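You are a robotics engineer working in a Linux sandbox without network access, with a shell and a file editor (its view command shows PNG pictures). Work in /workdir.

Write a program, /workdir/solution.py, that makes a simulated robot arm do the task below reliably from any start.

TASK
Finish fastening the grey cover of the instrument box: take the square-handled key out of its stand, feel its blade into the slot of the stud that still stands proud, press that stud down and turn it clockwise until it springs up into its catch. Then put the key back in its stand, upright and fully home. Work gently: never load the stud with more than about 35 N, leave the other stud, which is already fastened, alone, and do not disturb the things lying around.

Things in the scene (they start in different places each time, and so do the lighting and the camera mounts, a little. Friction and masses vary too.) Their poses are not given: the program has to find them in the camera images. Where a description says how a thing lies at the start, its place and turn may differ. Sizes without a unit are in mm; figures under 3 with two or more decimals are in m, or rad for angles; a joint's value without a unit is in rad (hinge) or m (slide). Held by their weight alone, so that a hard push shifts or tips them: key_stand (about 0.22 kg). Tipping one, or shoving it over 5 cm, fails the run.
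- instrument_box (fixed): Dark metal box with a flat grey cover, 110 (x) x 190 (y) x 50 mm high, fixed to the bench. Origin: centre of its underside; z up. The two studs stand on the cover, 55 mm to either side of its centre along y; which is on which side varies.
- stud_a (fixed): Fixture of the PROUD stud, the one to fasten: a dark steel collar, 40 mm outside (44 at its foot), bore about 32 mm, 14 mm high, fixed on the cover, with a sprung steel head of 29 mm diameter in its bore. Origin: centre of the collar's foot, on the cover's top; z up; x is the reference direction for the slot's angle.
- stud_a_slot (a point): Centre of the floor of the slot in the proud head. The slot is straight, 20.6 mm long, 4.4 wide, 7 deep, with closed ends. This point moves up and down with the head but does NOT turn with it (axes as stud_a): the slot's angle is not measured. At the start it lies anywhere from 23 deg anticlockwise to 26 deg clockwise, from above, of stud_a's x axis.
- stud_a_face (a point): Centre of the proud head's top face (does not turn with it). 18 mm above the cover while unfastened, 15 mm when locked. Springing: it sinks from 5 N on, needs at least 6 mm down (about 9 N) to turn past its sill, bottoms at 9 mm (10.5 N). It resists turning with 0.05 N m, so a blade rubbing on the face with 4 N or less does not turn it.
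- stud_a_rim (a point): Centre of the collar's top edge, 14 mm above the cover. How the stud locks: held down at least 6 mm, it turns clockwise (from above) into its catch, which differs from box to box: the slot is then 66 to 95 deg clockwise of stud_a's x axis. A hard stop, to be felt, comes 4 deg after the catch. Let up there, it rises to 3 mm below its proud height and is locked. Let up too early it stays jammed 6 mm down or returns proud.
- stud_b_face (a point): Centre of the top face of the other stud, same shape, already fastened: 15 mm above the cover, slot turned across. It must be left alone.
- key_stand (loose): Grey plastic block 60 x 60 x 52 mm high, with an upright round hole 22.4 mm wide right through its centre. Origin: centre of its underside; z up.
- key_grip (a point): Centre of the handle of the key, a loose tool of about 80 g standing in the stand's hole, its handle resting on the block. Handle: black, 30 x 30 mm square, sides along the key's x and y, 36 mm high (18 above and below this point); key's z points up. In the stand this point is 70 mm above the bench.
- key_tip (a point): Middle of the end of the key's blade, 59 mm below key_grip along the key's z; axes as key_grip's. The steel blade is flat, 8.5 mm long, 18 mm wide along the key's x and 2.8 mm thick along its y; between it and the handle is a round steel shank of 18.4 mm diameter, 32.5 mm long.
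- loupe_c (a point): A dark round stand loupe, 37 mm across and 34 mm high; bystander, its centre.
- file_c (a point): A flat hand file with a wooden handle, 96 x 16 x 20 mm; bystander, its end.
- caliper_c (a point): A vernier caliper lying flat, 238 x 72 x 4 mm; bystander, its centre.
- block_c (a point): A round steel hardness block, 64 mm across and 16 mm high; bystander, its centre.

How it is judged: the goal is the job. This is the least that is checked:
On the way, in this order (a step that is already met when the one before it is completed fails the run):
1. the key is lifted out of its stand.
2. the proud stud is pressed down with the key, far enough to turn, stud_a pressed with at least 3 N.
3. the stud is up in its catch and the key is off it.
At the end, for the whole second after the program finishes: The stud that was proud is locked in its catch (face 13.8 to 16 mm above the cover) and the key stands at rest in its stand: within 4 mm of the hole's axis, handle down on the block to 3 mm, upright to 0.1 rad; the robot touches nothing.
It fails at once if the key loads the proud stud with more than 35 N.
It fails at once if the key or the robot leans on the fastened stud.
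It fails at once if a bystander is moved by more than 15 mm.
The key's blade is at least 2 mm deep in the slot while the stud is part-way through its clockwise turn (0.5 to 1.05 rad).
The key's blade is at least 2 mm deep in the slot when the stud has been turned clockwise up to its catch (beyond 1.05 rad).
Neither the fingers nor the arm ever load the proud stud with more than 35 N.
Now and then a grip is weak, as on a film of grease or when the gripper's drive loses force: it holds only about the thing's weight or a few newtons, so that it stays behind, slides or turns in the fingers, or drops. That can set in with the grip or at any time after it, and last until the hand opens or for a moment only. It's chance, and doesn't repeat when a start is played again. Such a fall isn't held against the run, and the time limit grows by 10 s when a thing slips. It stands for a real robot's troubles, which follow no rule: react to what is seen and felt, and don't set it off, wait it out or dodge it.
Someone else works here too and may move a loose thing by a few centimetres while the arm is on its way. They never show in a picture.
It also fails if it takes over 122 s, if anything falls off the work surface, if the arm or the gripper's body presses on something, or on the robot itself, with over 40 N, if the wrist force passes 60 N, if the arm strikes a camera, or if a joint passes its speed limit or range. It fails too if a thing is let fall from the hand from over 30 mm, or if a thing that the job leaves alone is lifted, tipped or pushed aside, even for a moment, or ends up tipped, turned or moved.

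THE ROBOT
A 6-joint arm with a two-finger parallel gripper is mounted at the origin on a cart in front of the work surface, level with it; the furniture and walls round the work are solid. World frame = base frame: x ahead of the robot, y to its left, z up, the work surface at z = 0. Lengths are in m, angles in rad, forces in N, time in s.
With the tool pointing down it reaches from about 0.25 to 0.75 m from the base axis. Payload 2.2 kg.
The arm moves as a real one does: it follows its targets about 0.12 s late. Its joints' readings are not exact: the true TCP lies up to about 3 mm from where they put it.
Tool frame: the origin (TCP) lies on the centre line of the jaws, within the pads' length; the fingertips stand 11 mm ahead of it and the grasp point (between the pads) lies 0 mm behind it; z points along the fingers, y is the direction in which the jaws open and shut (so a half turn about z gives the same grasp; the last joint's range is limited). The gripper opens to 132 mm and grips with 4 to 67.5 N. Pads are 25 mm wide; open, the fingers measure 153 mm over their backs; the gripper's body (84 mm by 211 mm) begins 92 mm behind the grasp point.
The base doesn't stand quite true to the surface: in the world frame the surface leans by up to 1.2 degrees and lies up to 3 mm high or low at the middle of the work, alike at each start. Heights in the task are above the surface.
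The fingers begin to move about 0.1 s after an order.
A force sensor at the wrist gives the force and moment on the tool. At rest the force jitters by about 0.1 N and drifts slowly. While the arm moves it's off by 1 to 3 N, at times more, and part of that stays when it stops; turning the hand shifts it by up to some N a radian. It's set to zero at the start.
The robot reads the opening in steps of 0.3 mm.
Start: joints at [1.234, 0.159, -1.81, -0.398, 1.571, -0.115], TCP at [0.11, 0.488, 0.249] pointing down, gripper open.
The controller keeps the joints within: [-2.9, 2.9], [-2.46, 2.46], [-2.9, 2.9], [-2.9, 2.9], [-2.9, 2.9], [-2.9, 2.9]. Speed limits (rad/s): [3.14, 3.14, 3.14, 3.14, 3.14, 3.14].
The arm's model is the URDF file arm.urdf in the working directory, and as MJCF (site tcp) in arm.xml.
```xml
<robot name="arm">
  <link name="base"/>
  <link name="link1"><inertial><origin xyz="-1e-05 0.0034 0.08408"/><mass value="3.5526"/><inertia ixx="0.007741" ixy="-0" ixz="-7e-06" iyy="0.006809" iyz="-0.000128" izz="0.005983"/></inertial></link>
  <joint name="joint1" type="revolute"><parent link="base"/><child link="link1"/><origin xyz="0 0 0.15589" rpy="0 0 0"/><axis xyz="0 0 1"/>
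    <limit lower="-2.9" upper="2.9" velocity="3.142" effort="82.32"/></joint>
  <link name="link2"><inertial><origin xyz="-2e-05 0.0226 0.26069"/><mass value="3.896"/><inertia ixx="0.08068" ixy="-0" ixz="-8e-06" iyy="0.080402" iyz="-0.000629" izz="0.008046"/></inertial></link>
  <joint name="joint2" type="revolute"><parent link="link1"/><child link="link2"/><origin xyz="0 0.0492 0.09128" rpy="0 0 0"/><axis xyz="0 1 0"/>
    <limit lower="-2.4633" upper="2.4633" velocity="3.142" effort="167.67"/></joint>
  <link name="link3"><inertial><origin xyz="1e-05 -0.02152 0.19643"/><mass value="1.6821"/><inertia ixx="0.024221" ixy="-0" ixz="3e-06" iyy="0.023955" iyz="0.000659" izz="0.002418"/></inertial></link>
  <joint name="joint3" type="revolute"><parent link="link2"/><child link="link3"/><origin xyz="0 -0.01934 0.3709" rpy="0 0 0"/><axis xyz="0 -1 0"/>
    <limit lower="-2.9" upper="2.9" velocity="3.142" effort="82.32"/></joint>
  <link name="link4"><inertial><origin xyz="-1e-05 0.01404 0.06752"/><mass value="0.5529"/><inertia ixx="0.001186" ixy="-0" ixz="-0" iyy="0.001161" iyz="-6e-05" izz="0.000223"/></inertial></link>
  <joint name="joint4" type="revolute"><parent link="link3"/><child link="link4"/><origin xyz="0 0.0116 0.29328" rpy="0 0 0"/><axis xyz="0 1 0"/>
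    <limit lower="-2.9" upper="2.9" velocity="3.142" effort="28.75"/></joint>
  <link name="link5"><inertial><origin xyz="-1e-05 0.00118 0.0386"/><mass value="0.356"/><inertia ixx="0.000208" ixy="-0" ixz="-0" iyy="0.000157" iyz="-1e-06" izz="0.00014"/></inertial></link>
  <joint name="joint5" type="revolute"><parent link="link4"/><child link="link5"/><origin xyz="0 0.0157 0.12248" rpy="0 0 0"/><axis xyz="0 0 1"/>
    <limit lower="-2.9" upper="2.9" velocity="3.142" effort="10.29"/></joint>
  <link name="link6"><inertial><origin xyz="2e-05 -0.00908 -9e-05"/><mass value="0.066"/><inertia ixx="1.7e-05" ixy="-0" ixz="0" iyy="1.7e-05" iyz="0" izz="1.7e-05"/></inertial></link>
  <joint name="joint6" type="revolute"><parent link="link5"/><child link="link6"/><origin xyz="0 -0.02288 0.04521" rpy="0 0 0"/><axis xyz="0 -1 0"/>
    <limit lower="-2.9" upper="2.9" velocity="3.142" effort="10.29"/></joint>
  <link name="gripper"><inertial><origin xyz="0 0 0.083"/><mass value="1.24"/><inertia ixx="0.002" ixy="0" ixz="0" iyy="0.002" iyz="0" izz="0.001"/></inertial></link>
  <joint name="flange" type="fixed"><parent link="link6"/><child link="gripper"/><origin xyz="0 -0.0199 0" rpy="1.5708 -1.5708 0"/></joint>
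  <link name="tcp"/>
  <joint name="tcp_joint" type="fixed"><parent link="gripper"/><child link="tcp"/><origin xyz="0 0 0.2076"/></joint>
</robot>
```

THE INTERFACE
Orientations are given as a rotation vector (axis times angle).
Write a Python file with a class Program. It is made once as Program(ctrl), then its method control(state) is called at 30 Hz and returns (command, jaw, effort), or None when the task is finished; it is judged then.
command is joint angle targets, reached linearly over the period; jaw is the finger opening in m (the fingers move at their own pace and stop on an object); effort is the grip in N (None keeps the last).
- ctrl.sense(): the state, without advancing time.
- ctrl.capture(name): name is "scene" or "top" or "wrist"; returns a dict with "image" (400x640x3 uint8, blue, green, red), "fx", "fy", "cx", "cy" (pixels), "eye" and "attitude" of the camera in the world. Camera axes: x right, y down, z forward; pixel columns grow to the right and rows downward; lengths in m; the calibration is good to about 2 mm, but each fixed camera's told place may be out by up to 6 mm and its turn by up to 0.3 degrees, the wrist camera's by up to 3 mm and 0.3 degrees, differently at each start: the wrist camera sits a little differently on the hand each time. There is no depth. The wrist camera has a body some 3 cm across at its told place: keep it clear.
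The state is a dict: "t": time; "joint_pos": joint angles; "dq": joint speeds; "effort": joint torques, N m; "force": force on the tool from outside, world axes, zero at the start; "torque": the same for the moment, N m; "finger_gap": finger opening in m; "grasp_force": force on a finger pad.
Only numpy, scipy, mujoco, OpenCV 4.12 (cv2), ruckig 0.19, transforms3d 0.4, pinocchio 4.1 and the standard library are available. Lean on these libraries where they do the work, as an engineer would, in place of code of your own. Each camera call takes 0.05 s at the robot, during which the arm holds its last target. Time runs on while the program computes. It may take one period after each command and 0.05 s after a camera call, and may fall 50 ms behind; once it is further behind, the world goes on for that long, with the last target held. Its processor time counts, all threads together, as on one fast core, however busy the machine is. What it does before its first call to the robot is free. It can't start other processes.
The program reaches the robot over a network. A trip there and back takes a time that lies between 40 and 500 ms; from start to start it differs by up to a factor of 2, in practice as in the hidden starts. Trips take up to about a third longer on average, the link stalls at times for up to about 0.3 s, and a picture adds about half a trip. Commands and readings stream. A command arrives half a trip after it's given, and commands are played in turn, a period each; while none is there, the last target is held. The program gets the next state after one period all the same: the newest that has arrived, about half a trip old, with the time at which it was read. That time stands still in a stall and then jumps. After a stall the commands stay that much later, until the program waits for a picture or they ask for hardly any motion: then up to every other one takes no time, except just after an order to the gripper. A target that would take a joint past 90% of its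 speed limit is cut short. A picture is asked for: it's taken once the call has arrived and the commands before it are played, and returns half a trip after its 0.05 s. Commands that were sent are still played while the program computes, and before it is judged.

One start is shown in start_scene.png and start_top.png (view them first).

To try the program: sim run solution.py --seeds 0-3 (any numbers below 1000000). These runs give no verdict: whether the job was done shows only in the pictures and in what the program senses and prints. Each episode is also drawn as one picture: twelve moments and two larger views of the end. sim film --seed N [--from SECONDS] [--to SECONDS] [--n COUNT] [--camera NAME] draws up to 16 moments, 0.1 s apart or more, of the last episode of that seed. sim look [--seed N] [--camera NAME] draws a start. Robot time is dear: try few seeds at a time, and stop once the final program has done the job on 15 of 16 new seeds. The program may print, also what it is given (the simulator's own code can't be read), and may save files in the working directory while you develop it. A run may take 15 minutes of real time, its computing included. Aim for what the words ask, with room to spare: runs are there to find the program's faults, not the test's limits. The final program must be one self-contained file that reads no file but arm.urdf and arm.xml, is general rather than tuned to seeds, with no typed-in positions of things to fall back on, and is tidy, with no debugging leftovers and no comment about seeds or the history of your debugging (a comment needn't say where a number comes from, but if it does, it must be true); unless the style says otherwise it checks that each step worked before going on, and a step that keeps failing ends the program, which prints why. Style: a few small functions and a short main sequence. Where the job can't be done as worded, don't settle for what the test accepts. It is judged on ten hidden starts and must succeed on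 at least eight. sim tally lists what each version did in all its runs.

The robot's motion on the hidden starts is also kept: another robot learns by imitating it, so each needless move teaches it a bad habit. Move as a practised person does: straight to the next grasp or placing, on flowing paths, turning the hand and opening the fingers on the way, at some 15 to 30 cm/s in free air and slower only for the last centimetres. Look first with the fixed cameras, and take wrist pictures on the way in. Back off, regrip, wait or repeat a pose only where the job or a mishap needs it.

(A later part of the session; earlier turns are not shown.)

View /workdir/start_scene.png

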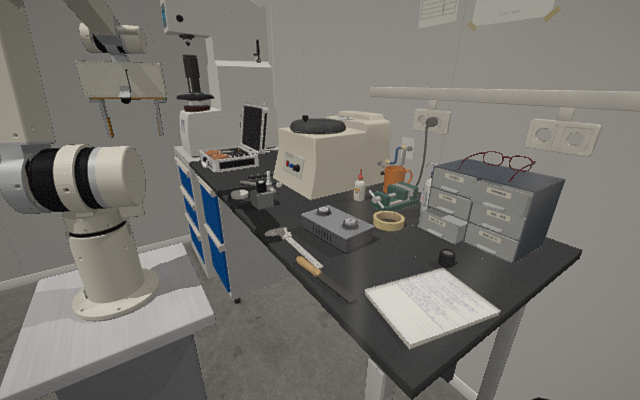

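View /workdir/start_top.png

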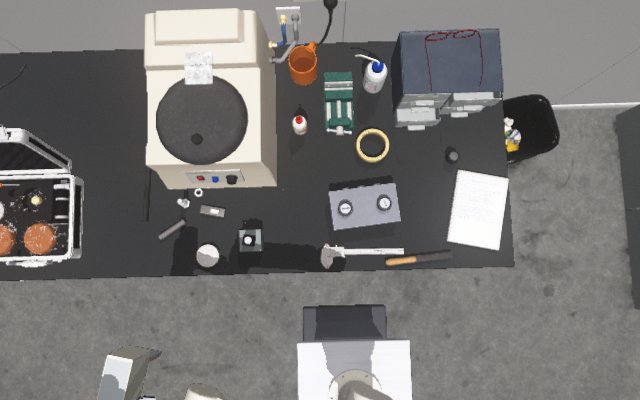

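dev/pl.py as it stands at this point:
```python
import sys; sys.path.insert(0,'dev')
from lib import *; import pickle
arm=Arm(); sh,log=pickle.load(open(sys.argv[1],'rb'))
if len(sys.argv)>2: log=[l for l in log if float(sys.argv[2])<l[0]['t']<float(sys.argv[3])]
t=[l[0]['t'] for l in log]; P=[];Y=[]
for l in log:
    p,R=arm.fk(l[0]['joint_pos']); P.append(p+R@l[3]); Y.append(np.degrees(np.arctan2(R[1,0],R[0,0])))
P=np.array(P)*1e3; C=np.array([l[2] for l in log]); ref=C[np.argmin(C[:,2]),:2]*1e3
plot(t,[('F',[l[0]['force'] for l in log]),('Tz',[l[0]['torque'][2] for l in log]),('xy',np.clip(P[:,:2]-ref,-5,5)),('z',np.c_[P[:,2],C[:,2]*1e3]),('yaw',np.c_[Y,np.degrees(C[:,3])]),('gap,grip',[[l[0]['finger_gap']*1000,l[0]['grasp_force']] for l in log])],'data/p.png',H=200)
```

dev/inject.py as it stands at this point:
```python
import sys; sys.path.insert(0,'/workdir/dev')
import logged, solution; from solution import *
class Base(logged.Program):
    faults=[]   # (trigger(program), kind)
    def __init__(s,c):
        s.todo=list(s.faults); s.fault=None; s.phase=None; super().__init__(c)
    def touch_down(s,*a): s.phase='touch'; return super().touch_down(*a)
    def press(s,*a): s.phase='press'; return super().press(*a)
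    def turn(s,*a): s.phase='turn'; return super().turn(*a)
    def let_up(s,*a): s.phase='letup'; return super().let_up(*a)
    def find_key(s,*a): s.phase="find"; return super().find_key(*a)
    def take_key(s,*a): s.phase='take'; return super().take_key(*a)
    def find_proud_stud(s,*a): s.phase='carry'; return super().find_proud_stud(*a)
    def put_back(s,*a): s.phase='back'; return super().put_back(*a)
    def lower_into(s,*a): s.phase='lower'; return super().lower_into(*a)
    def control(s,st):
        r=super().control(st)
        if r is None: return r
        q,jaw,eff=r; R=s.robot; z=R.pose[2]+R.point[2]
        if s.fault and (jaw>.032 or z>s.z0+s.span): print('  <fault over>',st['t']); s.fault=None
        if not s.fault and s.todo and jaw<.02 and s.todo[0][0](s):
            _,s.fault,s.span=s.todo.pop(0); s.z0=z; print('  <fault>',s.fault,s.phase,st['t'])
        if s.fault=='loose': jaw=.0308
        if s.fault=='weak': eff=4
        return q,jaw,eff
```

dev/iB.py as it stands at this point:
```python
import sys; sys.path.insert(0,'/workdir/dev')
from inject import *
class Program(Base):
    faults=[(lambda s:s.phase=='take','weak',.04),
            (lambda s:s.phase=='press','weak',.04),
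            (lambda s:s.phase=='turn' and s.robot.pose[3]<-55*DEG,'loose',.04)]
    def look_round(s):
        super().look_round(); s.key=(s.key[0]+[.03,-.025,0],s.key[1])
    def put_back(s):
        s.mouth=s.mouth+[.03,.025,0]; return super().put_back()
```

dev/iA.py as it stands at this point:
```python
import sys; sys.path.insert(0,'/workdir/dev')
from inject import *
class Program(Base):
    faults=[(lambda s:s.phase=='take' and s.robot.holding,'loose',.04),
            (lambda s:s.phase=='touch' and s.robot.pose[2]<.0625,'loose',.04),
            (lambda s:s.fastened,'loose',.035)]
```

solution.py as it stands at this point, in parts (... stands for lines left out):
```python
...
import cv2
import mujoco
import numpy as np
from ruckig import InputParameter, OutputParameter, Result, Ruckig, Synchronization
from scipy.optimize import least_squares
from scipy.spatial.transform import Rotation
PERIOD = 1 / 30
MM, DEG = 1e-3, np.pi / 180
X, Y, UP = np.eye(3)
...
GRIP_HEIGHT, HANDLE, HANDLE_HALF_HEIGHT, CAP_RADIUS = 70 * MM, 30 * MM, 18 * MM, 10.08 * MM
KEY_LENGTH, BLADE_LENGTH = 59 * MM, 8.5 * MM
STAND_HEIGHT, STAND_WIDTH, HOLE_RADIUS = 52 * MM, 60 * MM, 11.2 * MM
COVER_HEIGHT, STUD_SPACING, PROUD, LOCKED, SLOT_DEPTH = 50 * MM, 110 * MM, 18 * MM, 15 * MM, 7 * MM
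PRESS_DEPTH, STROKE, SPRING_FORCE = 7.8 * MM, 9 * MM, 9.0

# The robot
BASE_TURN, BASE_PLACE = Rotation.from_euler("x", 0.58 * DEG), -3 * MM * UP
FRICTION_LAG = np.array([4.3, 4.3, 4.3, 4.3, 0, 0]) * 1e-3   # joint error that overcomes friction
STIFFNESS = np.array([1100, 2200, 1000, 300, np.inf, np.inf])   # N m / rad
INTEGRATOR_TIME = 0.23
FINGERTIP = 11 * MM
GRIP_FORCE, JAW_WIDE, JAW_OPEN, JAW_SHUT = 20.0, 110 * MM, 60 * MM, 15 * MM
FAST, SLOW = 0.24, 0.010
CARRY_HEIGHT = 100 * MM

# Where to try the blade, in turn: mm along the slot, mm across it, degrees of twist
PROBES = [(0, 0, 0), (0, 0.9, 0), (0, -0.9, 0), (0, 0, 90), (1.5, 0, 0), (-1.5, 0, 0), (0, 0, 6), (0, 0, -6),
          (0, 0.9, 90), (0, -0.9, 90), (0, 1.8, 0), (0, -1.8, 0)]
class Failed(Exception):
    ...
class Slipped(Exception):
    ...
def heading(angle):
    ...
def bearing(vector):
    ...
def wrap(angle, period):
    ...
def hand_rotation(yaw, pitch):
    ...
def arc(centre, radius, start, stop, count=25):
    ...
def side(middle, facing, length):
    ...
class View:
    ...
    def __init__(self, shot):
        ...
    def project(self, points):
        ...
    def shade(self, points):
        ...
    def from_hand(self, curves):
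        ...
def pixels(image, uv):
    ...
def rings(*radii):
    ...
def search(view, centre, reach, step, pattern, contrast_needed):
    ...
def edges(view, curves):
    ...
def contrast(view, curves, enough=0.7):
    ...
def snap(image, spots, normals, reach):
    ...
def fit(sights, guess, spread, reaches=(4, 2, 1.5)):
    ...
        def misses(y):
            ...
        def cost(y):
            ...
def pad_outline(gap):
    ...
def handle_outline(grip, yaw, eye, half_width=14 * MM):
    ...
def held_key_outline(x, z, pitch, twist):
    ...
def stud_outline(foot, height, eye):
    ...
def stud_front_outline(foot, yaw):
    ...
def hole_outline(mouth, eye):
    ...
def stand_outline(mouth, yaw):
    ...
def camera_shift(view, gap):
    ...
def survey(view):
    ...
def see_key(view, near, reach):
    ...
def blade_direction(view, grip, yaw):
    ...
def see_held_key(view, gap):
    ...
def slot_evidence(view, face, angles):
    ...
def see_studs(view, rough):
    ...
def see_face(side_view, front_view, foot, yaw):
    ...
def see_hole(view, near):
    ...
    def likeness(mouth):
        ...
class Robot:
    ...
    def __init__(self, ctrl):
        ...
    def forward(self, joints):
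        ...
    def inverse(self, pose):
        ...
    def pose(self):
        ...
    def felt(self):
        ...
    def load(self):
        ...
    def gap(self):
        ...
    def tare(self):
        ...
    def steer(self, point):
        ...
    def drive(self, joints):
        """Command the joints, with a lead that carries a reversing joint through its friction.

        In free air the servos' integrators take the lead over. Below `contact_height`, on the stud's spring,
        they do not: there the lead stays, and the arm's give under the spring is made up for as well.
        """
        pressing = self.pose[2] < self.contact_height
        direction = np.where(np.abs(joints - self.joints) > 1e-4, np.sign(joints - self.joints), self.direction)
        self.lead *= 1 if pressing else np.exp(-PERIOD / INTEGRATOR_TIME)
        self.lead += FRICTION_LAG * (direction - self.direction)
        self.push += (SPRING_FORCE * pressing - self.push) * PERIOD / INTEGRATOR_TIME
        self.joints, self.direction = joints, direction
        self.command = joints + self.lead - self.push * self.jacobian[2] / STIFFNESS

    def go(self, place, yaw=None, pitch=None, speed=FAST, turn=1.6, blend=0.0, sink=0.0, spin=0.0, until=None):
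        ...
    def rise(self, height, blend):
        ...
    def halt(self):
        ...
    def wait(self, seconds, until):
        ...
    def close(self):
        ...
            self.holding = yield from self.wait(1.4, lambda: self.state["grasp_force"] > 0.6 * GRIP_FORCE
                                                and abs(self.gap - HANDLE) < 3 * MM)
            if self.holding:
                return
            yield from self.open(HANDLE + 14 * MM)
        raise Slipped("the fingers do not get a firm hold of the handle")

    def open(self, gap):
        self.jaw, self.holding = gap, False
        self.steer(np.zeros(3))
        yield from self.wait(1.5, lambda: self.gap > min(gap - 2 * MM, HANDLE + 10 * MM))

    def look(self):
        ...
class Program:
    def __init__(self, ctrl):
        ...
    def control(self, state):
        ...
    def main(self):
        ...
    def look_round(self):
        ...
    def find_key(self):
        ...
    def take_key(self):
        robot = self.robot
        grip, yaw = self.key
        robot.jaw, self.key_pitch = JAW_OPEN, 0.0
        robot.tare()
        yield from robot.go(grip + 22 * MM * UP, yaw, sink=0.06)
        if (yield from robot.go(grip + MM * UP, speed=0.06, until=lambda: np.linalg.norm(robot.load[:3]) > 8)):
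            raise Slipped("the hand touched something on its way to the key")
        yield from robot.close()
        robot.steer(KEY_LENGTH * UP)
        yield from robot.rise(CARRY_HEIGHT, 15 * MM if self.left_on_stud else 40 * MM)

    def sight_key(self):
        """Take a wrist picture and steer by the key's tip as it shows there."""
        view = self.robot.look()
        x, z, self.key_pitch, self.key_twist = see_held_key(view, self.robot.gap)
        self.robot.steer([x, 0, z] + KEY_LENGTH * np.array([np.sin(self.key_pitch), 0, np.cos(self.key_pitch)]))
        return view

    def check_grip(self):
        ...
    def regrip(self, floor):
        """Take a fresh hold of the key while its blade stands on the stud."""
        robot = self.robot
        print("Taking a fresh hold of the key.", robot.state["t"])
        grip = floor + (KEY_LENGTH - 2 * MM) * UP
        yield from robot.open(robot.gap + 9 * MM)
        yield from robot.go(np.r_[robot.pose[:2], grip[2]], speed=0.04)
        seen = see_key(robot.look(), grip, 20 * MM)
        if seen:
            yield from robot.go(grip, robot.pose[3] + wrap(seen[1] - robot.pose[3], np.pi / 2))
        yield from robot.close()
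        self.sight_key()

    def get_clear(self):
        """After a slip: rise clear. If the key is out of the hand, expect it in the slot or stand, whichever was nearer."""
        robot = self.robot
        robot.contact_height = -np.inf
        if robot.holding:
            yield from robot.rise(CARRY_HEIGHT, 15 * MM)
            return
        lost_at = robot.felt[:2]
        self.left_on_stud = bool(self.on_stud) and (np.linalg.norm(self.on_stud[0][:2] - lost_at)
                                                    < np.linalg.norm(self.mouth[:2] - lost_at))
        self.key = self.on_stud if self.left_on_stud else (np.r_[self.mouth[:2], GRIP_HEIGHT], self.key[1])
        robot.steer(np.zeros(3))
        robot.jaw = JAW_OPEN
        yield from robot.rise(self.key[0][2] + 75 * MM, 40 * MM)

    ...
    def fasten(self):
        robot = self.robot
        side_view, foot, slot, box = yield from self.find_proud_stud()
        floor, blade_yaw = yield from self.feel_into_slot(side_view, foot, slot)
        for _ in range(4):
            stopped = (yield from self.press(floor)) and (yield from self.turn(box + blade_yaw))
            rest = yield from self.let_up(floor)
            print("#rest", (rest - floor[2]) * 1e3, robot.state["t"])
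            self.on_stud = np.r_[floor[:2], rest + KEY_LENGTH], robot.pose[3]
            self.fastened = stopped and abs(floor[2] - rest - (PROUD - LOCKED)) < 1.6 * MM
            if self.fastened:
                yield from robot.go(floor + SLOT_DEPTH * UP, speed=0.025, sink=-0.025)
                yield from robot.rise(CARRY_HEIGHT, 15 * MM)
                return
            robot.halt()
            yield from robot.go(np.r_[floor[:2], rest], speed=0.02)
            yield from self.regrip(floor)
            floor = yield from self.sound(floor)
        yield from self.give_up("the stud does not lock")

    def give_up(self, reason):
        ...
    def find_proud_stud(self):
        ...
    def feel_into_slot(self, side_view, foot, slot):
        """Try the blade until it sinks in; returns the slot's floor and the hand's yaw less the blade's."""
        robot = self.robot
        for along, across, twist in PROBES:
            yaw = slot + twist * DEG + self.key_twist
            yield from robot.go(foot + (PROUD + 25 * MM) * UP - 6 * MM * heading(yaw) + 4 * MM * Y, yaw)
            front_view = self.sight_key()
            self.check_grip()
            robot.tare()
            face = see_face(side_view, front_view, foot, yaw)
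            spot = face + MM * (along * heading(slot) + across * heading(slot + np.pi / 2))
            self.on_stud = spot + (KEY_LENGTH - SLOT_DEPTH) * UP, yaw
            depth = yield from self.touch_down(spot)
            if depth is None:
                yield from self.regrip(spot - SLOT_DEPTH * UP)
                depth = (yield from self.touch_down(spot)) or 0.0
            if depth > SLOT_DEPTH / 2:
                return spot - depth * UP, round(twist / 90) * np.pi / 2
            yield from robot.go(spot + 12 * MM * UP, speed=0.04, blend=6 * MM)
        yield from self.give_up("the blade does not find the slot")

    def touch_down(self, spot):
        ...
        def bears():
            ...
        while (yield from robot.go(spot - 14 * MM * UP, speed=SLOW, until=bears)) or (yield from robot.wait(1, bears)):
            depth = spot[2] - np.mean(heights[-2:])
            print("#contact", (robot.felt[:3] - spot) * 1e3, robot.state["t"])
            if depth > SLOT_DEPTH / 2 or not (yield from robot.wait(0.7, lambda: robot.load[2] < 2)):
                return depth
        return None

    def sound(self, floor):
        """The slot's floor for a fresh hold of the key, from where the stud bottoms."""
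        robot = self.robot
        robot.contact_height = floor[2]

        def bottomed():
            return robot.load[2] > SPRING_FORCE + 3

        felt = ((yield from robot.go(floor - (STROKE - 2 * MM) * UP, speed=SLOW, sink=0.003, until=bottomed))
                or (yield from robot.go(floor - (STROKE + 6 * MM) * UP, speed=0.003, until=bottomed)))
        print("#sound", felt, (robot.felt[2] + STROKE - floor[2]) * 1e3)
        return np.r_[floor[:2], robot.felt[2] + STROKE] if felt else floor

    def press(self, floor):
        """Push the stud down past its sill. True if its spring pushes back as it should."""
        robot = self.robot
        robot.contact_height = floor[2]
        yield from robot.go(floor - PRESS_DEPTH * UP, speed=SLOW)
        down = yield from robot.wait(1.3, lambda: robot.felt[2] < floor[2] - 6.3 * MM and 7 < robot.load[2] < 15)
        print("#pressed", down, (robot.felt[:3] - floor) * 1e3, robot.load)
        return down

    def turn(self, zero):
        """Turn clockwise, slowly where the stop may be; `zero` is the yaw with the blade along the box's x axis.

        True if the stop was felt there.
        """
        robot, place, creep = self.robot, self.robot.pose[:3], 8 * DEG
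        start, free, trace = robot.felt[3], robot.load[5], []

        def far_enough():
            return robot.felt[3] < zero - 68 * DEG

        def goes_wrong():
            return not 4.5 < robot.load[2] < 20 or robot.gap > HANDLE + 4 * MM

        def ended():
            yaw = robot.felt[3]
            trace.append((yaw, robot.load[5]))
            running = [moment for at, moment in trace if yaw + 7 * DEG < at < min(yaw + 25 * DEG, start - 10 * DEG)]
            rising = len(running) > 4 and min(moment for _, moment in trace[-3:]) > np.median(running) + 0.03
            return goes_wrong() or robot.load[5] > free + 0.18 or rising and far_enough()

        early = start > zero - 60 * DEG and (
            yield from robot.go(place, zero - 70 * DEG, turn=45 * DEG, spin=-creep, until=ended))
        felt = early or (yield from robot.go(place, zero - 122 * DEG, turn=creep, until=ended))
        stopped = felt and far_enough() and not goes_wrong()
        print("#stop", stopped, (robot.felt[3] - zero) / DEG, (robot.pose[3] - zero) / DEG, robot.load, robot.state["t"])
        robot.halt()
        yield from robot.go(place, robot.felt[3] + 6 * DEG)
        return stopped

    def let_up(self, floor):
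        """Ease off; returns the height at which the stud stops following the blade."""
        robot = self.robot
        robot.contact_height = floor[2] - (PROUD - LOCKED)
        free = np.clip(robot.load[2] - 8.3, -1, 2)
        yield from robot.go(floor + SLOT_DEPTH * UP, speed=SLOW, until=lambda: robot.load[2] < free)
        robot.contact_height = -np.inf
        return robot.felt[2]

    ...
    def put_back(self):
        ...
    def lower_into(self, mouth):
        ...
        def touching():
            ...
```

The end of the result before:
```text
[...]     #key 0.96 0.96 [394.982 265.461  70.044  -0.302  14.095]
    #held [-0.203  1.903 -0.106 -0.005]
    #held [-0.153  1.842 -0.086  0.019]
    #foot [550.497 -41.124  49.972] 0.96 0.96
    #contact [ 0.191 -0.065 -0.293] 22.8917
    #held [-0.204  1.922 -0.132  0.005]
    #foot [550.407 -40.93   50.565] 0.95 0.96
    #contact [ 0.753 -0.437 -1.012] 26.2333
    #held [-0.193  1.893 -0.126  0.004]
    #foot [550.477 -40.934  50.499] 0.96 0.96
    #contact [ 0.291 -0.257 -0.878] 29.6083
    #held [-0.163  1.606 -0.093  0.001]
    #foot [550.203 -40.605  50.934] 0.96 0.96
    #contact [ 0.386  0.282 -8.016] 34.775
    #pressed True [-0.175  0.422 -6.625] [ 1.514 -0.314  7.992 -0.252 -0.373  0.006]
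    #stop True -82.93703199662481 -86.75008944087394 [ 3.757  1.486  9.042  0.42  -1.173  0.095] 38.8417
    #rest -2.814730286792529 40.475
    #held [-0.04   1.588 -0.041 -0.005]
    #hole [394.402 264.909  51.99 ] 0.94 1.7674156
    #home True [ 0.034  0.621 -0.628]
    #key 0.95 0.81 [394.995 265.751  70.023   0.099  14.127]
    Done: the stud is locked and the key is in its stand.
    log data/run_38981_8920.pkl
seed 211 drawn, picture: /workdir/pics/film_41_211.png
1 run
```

```bash
cd /workdir; sim film --seed 212 --from 12.6 --to 18.6 --n 16 --camera wrist; python3 dev/pl.py data/run_37318_7783.pkl 11 20
```

View /workdir/pics/part_0_212.png

View /workdir/data/p.png

```text
picture: /workdir/pics/part_1_212.png
```

```text
The path /workdir/pics/part_0_212.png does not exist. Please provide a valid path.
```

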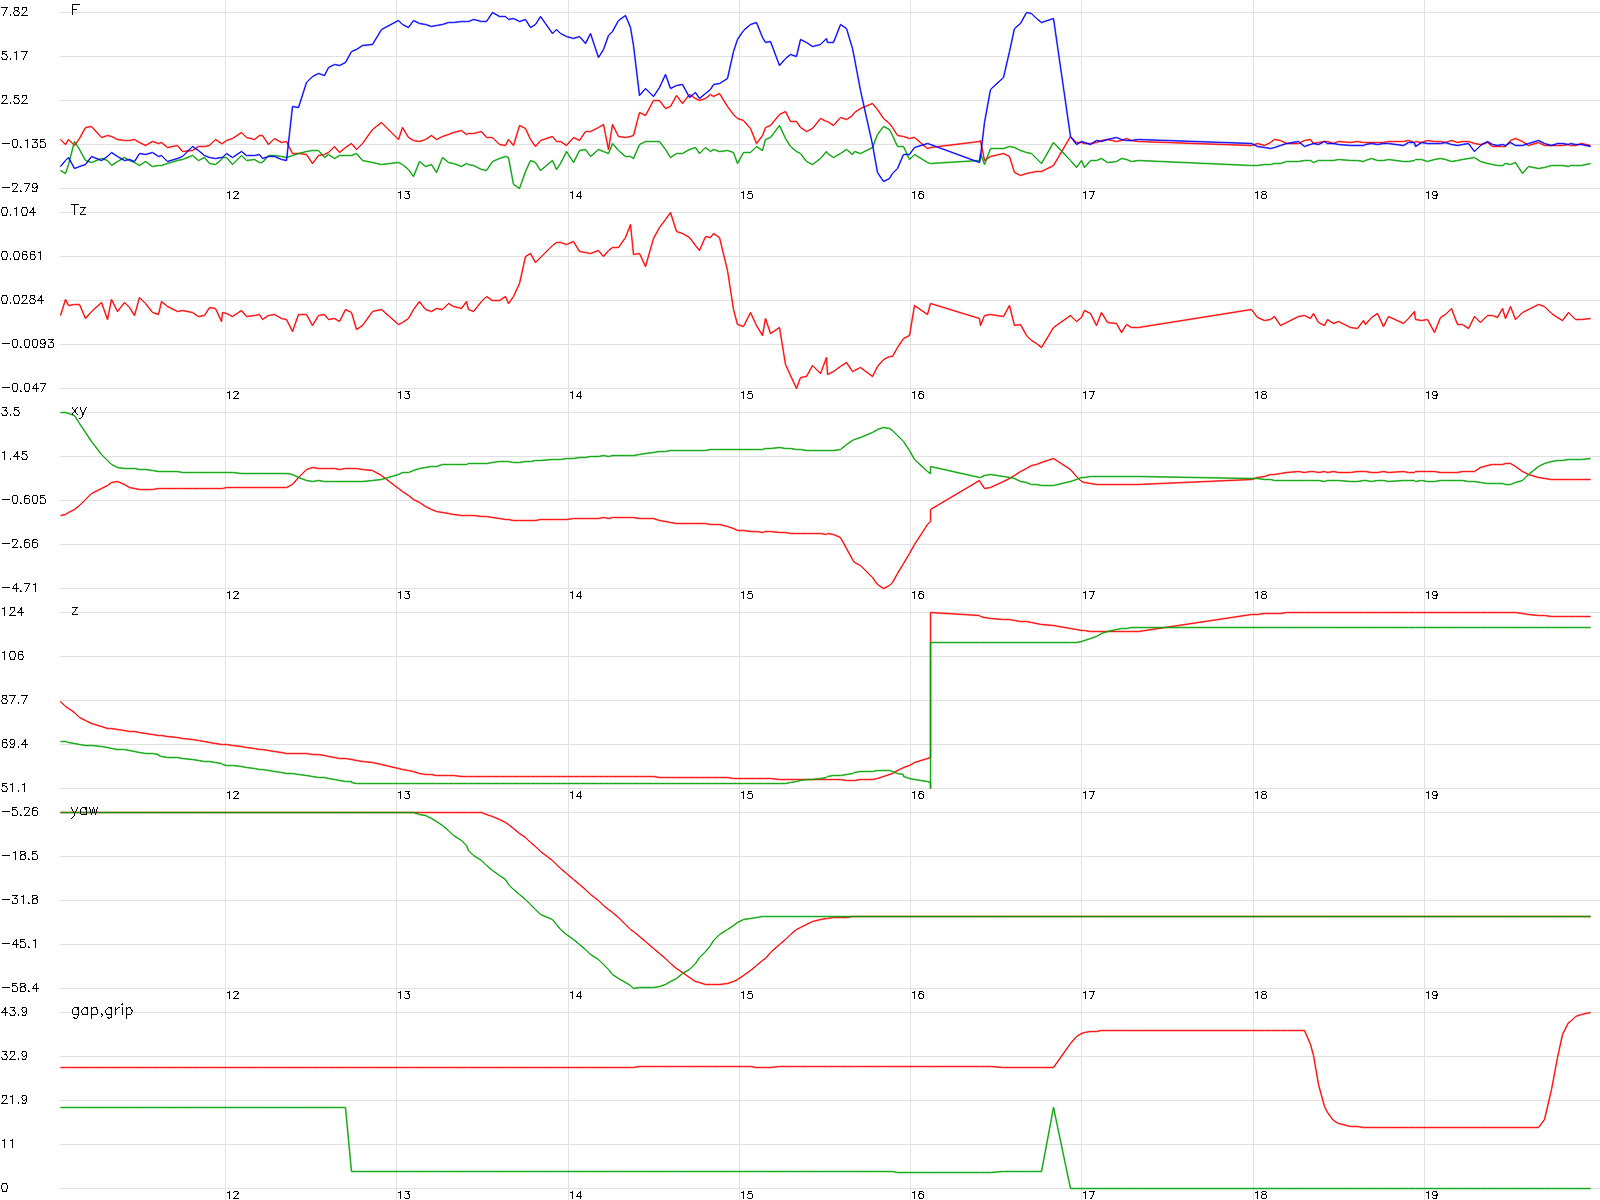

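View /workdir/pics/part_1_212.png

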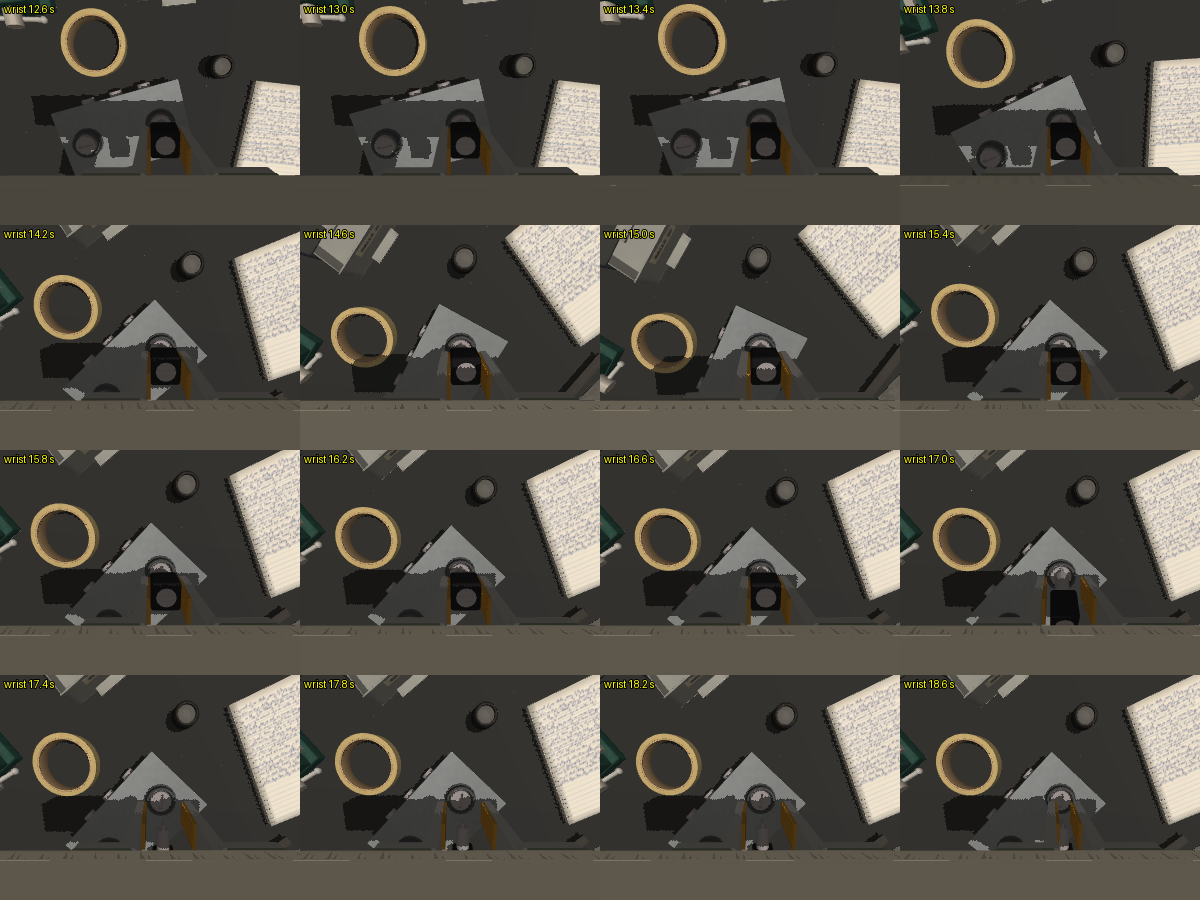

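```bash
cd /workdir; python3 - <<'E'
s=open('/workdir/solution.py').read()
def rep(a,b):
    global s
    assert s.count(a)==1,(a,s.count(a)); s=s.replace(a,b)
rep("(SPRING_FORCE * pressing - self.push)","(np.clip(self.load[2], 0, SPRING_FORCE) * pressing - self.push)")
a=s.index("        for _ in range(4):\n            stopped ="); b=s.index('        yield from self.give_up("the stud does not lock")')
s=s[:a]+'''        for _ in range(4):
            stopped = (yield from self.press(floor)) and (yield from self.turn(box + blade_yaw))
            self.on_stud = floor + (KEY_LENGTH - PROUD + LOCKED) * UP, robot.pose[3]
            if not stopped:
                yield from self.regrip(floor)
            elif (yield from self.let_up(floor)):
                self.fastened = True
                yield from robot.go(floor + SLOT_DEPTH * UP, speed=0.025, sink=-0.025)
                yield from robot.rise(CARRY_HEIGHT, 15 * MM)
                return
            self.sight_key()
            floor = yield from self.sound(floor)
'''+s[b:]
rep('''        """Ease off; returns the height at which the stud stops following the blade."""''','''        """Ease off. True if the stud follows the blade up to its locked height and no further."""''')
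rep('''        robot.contact_height = -np.inf
        return robot.felt[2]
''','''        rest, robot.contact_height = robot.felt[2], -np.inf
        print("#rest", (rest - floor[2]) * 1e3, robot.state["t"])
        return abs(floor[2] - rest - (PROUD - LOCKED)) < 1.6 * MM
''')
rep("        yield from robot.open(robot.gap + 9 * MM)\n","        yield from robot.slacken()\n        robot.contact_height = -np.inf\n        yield from robot.open(robot.gap + 9 * MM)\n")
rep("        yield from robot.close()\n        self.sight_key()\n","        yield from robot.close()\n")
rep("                yield from self.regrip(spot - SLOT_DEPTH * UP)\n","                yield from self.regrip(spot - SLOT_DEPTH * UP)\n                self.sight_key()\n")
rep("robot.go(place, robot.felt[3] + 6 * DEG)","robot.go(place, min(robot.felt[3] + 6 * DEG, robot.pose[3] + 11 * DEG))")
rep('''    def open(self, gap):''','''    def slacken(self):
        """Ease the grip off, so that a spring under the key lifts it gently and does not throw it."""
        self.holding = False
        for self.jaw in np.linspace(HANDLE - 3 * MM, HANDLE + 0.5 * MM, 50):
            yield from self.wait(PERIOD, lambda: False)

    def open(self, gap):''')
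rep("        view = self.robot.look()\n        x, z,","        self.robot.halt()\n        view = self.robot.look()\n        x, z,")
open('/workdir/solution.py','w').write(s)
E
cat > dev/iE.py <<'E'
import sys; sys.path.insert(0,'/workdir/dev')
from inject import *
class Program(Base):
    n=0
    def press(s,*a):
        ok=yield from super().press(*a); s.n+=1
        return ok and s.n>1
E
sim run dev/iE.py --seeds 212 > data/oE.txt; cat data/oE.txt | grep -v '#loose\|#stud\|#slots' | cut -c1-150; python3 dev/pl.py data/run_37318_7783.pkl 10 30
```

View /workdir/data/p.png

```text
seed 212: ran (39.92 s, 0.42 s of it while the program computed)
  peaks (forces smoothed over 0.04 s; joint_speed as a share of its limit): {'wrist_N': 23.56, 'joint_speed': 0.42}
  printed:
    #key 0.99 0.85 [393.8   195.352  70.    -35.394  15.209]
    #shift [ 3.07   2.373 -0.16 ] 0.9803921568627451
    #key 0.96 0.87 [390.123 193.952  70.021 -34.396  13.933]
    #brush 0.22129044 -34.39591966516957
    #held [-1.127  2.39  -0.179 -0.002]
    #held [-1.088  2.33  -0.144 -0.017]
    #foot [ 583.404 -162.332   50.243] 0.71 0.98
    #contact [ 0.822 -0.307 -7.913] 10.7417
    #pressed True [ 0.69  -0.247 -6.378] [ 0.705 -1.109  8.646 -0.237 -0.145  0.002]
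    Taking a fresh hold of the key. 11.3417
    #key 0.95 0.73 [ 582.85  -161.741  117.391   -4.362   14.436]
    #held [ 0.851 -2.241 -0.261 -0.008]
    #sound True -2.34885871393508
    #pressed False [ 0.839 -0.316 -9.217] [-3.505  1.855 24.082  0.443  1.08  -0.006]
    Taking a fresh hold of the key. 18.3167
    #key 0.96 0.62 [ 582.697 -161.179  115.04    -4.175   14.741]
    #held [ 0.289 -3.34  -0.155  0.005]
    #sound True 1.983871363128449
    #pressed True [ 0.369  0.92  -9.021] [ 1.705 -2.239 13.55  -0.625 -0.442 -0.011]
    #stop True -91.5259730775093 -95.49020990913239 [ 5.348  0.324  9.557  0.116 -1.572  0.093] 28.5333
    #rest -2.512287242436996 30.4
    #held [ 0.433 -3.822 -0.146  0.001]
    #hole [389.104 194.901  51.999] 0.98 1.5163488
    #home False [-0.244  0.462 -1.529]
    #key 0.95 0.87 [388.941 195.527  70.014  -1.237  14.248]
    Done: the stud is locked and the key is in its stand.
    log data/run_37318_7783.pkl
seed 212 drawn, picture: /workdir/pics/film_42_212.png
1 run
```

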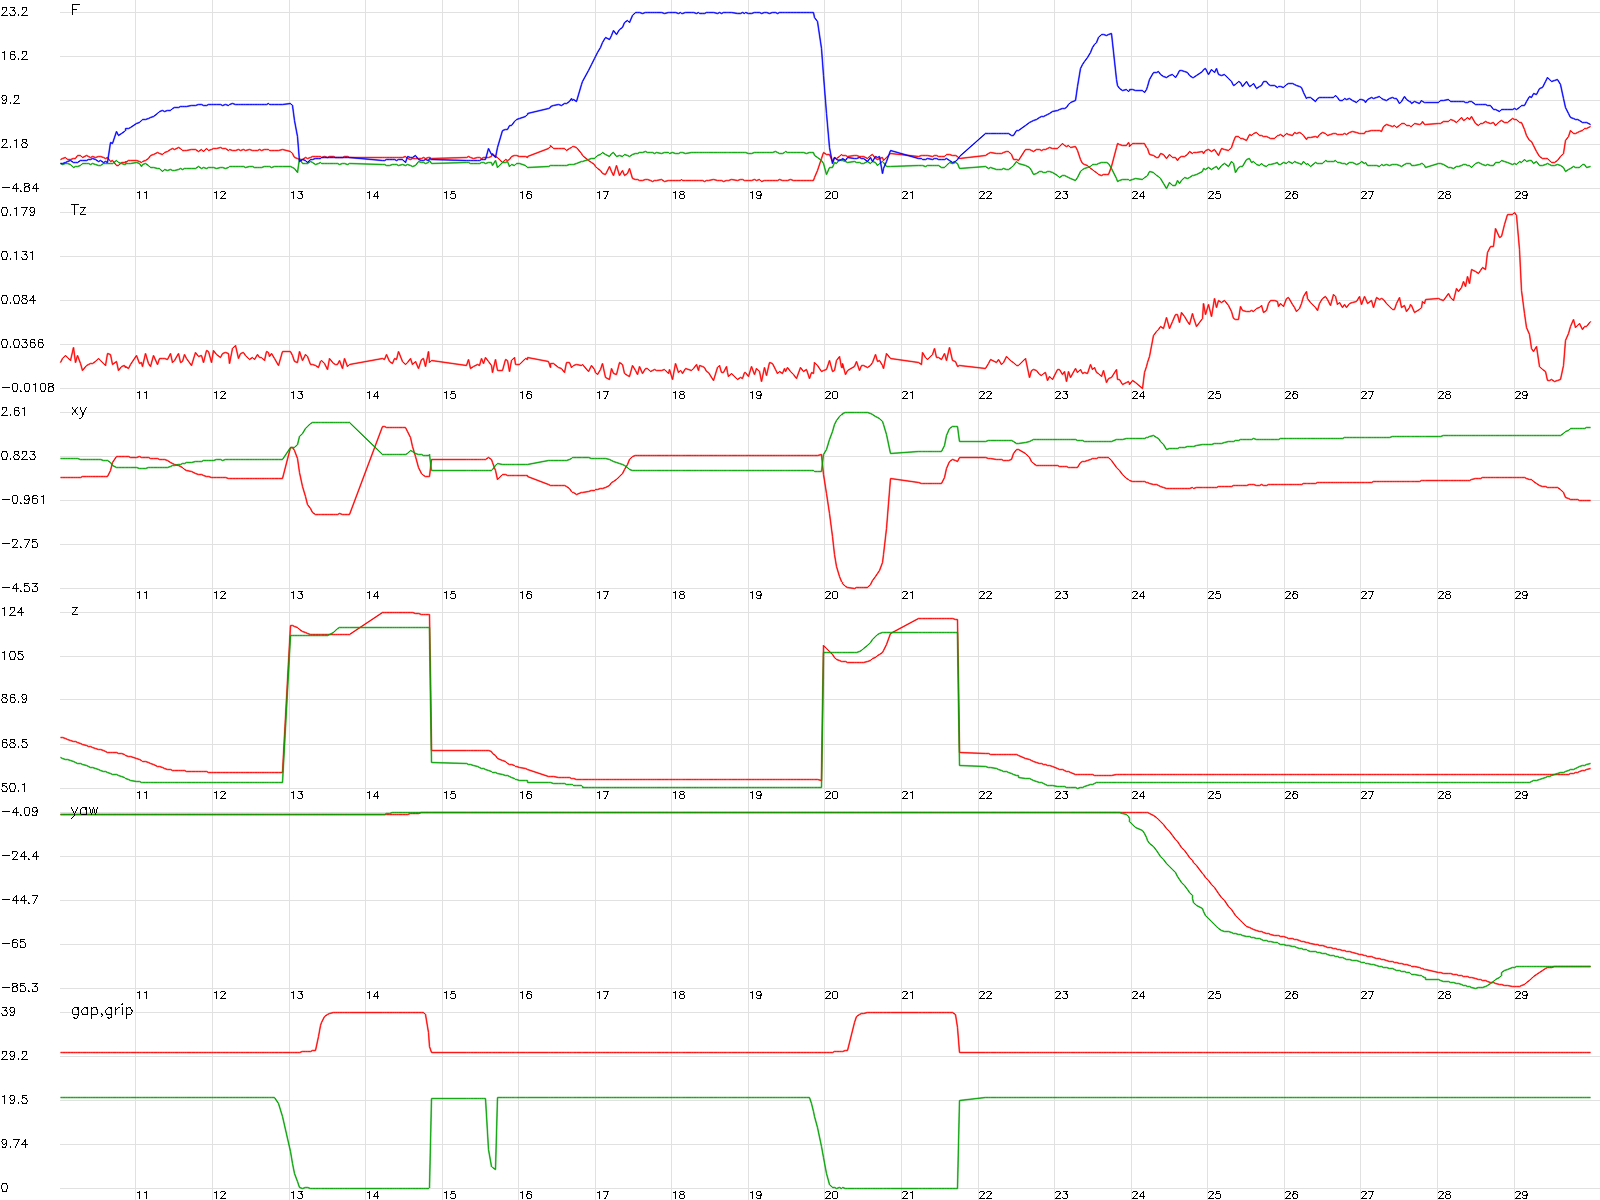

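```bash
cd /workdir; python3 - <<'E'
s=open('/workdir/solution.py').read()
def rep(a,b):
    global s
    assert s.count(a)==1,(a,s.count(a)); s=s.replace(a,b)
rep("np.linspace(HANDLE - 3 * MM, HANDLE + 0.5 * MM, 50)","np.linspace(HANDLE - 0.8 * MM, HANDLE + 0.2 * MM, 30)")
a=s.index("    def sound("); b=s.index("    def turn(")
s=s[:a]+'''    def sound(self, floor):
        """The slot's floor for a fresh hold of the key, from where the stud bottoms."""
        robot = self.robot
        limit = floor - 2 * STROKE * UP
        yield from robot.go(limit, speed=0.006, until=lambda: robot.load[2] > 3.5)
        robot.contact_height = floor[2]
        felt = yield from robot.go(limit, speed=0.004, until=lambda: robot.load[2] > SPRING_FORCE + 3)
        print("#sound", felt, (robot.felt[2] + STROKE - floor[2]) * 1e3, (robot.pose[2] - robot.felt[2]) * 1e3)
        return np.r_[floor[:2], robot.felt[2] + STROKE] if felt else floor

    def press(self, floor):
        """Hold the stud down past its sill but off its bottom. True if its spring pushes back as it should."""
        robot, target = self.robot, floor[2] - PRESS_DEPTH
        robot.contact_height = floor[2]
        if robot.felt[2] > target + 1.5 * MM:
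            yield from robot.go(np.r_[floor[:2], target], speed=SLOW)
        for _ in range(3):
            if (yield from robot.wait(1, lambda: robot.felt[2] < target + 1.5 * MM and 7 < robot.load[2] < 12)):
                print("#pressed", (robot.felt[:3] - floor) * 1e3, robot.load)
                return True
            print("#not pressed", (robot.felt[:3] - floor) * 1e3, robot.load)
            if robot.felt[2] < target + 1.5 * MM and robot.load[2] < 7:
                break
            overload = max(robot.load[2] - SPRING_FORCE - 2, 0) / VERTICAL_STIFFNESS
            yield from robot.go(robot.pose[:3] + (target - robot.felt[2] + overload) * UP, speed=SLOW)
        return False

'''+s[b:]
rep("INTEGRATOR_TIME = 0.23\n","VERTICAL_STIFFNESS = 6000   # N / m, with the blade held in the slot\nINTEGRATOR_TIME = 0.23\n")
open('/workdir/solution.py','w').write(s)
E
sim run dev/iB.py --seeds 212-213 > data/oB.txt; cat data/oB.txt | grep -v '#loose\|#stud\|#slots' | cut -c1-150; python3 dev/pl.py data/run_37318_7783.pkl 10 60
```

View /workdir/data/p.png

```text
seed 212: ran (45.3 s, 0.41 s of it while the program computed)
  peaks (forces smoothed over 0.04 s; joint_speed as a share of its limit): {'wrist_N': 23.36, 'joint_speed': 0.42}
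  printed:
    #key 0.99 0.85 [393.8   195.352  70.    -35.394  15.209]
    #shift [ 3.064  2.375 -0.169] 0.9705882352941176
    #key 0.95 0.75 [389.997 194.191  70.014 -34.247  14.336]
    #brush 0.2083903 -34.24718786751211
      <fault> weak take 4.025
      <fault over> 5.4167
    #held [-0.536  2.074 -0.16  -0.004]
    #held [-0.417  1.927 -0.113 -0.018]
    #foot [ 583.388 -162.351   50.307] 0.71 0.92
    #contact [ 0.784 -0.34  -7.788] 12.4167
      <fault> weak press 12.4167
    #pressed [ 0.591 -0.278 -6.524] [ 0.042 -0.471  7.45  -0.302 -0.09  -0.007]
    #stop False -56.3641044839972 -69.11523636410823 [ 1.553  0.793  2.909  0.207 -0.567  0.034] 14.4917
    Taking a fresh hold of the key. 15.125
      <fault over> 16.1167
    #key 0.96 0.73 [ 583.739 -164.094  117.508   42.49    13.53 ]
    #held [ 0.391  5.004 -0.085  0.01 ]
    #sound True -0.9279046835488982 -2.598826183690471
    #not pressed [ 1.856  0.181 -9.153] [-6.477 -0.317 19.609 -0.153  1.738 -0.072]
    #pressed [ 1.267  0.495 -9.005] [-1.173 -0.759 11.651 -0.302  0.25  -0.04 ]
      <fault> loose turn 21.75
    #stop False -64.72901205311041 -70.49620055690225 [-0.747  0.564 -1.441  0.065  0.011 -0.016] 22.0833
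    Taking a fresh hold of the key. 22.7083
      <fault over> 23.6917
    #key 0.97 0.75 [ 584.065 -163.021  116.596   38.446   13.679]
    #held [-0.078  1.862 -0.108 -0.002]
    #sound True 1.42226455733728 -0.2734400835920081
    #not pressed [-0.322  0.309 -9.211] [-4.462  0.927 23.592  0.234  1.082 -0.005]
    #pressed [-1.632  0.828 -8.954] [ 3.528 -1.347  9.636 -0.433 -1.094  0.003]
    #stop True -91.9365925632712 -94.77038171858133 [ 8.121  0.439  6.972  0.149 -2.7    0.117] 32.7333
    #rest -2.552424189718794 34.6083
    #held [-0.347  2.266 -0.191 -0.012]
    #hole [377.786 180.523  52.   ] 0.22 0.62308854
    #held [-0.406  2.315 -0.248 -0.001]
    #hole [389.074 194.046  52.001] 0.9 1.5497751
    #home True [ 0.297  0.553 -0.935]
    #key 0.96 0.77 [389.566 194.838  70.012  -1.396  14.145]
    Done: the stud is locked and the key is in its stand.
    log data/run_37318_7783.pkl
seed 213: ran (41.68 s, 0.42 s of it while the program computed)
  peaks (forces smoothed over 0.04 s; joint_speed as a share of its limit): {'wrist_N': 26.54, 'joint_speed': 0.43}
  printed:
    #key 0.97 1.0 [425.287 221.531  70.001   6.754  15.21 ]
    #shift [ 0.838  0.624 -0.211] 1.0
    #key 0.97 0.87 [427.065 218.002  70.013   4.751  14.421]
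    #brush 0.3226313 4.7505185367437095
      <fault> weak take 4.4
      <fault over> 5.8167
    #held [ 0.296  0.927 -0.027 -0.011]
    #held [0.357 0.917 0.015 0.006]
    #foot [556.637  94.878  50.82 ] 0.95 0.98
    #contact [ 0.351  0.097 -7.804] 12.4583
      <fault> weak press 12.4583
    #pressed [ 0.602  0.061 -6.668] [ 0.483 -0.812  8.218 -0.114 -0.175 -0.003]
    #stop False -61.804283770628274 -71.71631468013712 [ 4.277 -0.519  4.463  0.347 -0.719  0.059] 15.425
    Taking a fresh hold of the key. 16.0583
      <fault over> 17.075
    #key 0.96 0.81 [558.061  93.124 117.978  22.471  13.824]
      <fault> loose turn 19.0167
      <fault over> 20.3667
    #held [ 0.642  4.002 -0.106 -0.002]
    #sound True -0.591318439280196 -1.1999094132372905
    #not pressed [ 1.155 -0.296 -9.229] [-5.687 -1.451 26.786 -0.372  1.872 -0.07 ]
    #pressed [ 0.299 -0.323 -8.95 ] [ 3.127 -0.208 11.943  0.068 -0.583 -0.016]
    #stop True -95.71739766175351 -99.56906169797303 [ 5.682 -2.216  8.616 -0.317 -1.235  0.091] 29.2667
    #rest -2.3904517116848307 30.9417
    #held [ 0.682  3.913 -0.077 -0.019]
    #hole [417.39  204.63   52.001] 0.26 0.5542183
    #held [ 0.74   3.801 -0.073 -0.022]
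    #hole [427.665 217.76   52.011] 0.96 1.8429594
    #home True [ 0.04   0.474 -0.455]
    #key 0.97 0.87 [428.612 218.507  70.011  -0.112  14.277]
    Done: the stud is locked and the key is in its stand.
    log data/run_39241_8486.pkl
seed 212 drawn, picture: /workdir/pics/film_44_212.png
seed 213 drawn, picture: /workdir/pics/film_44_213.png
2 run
```

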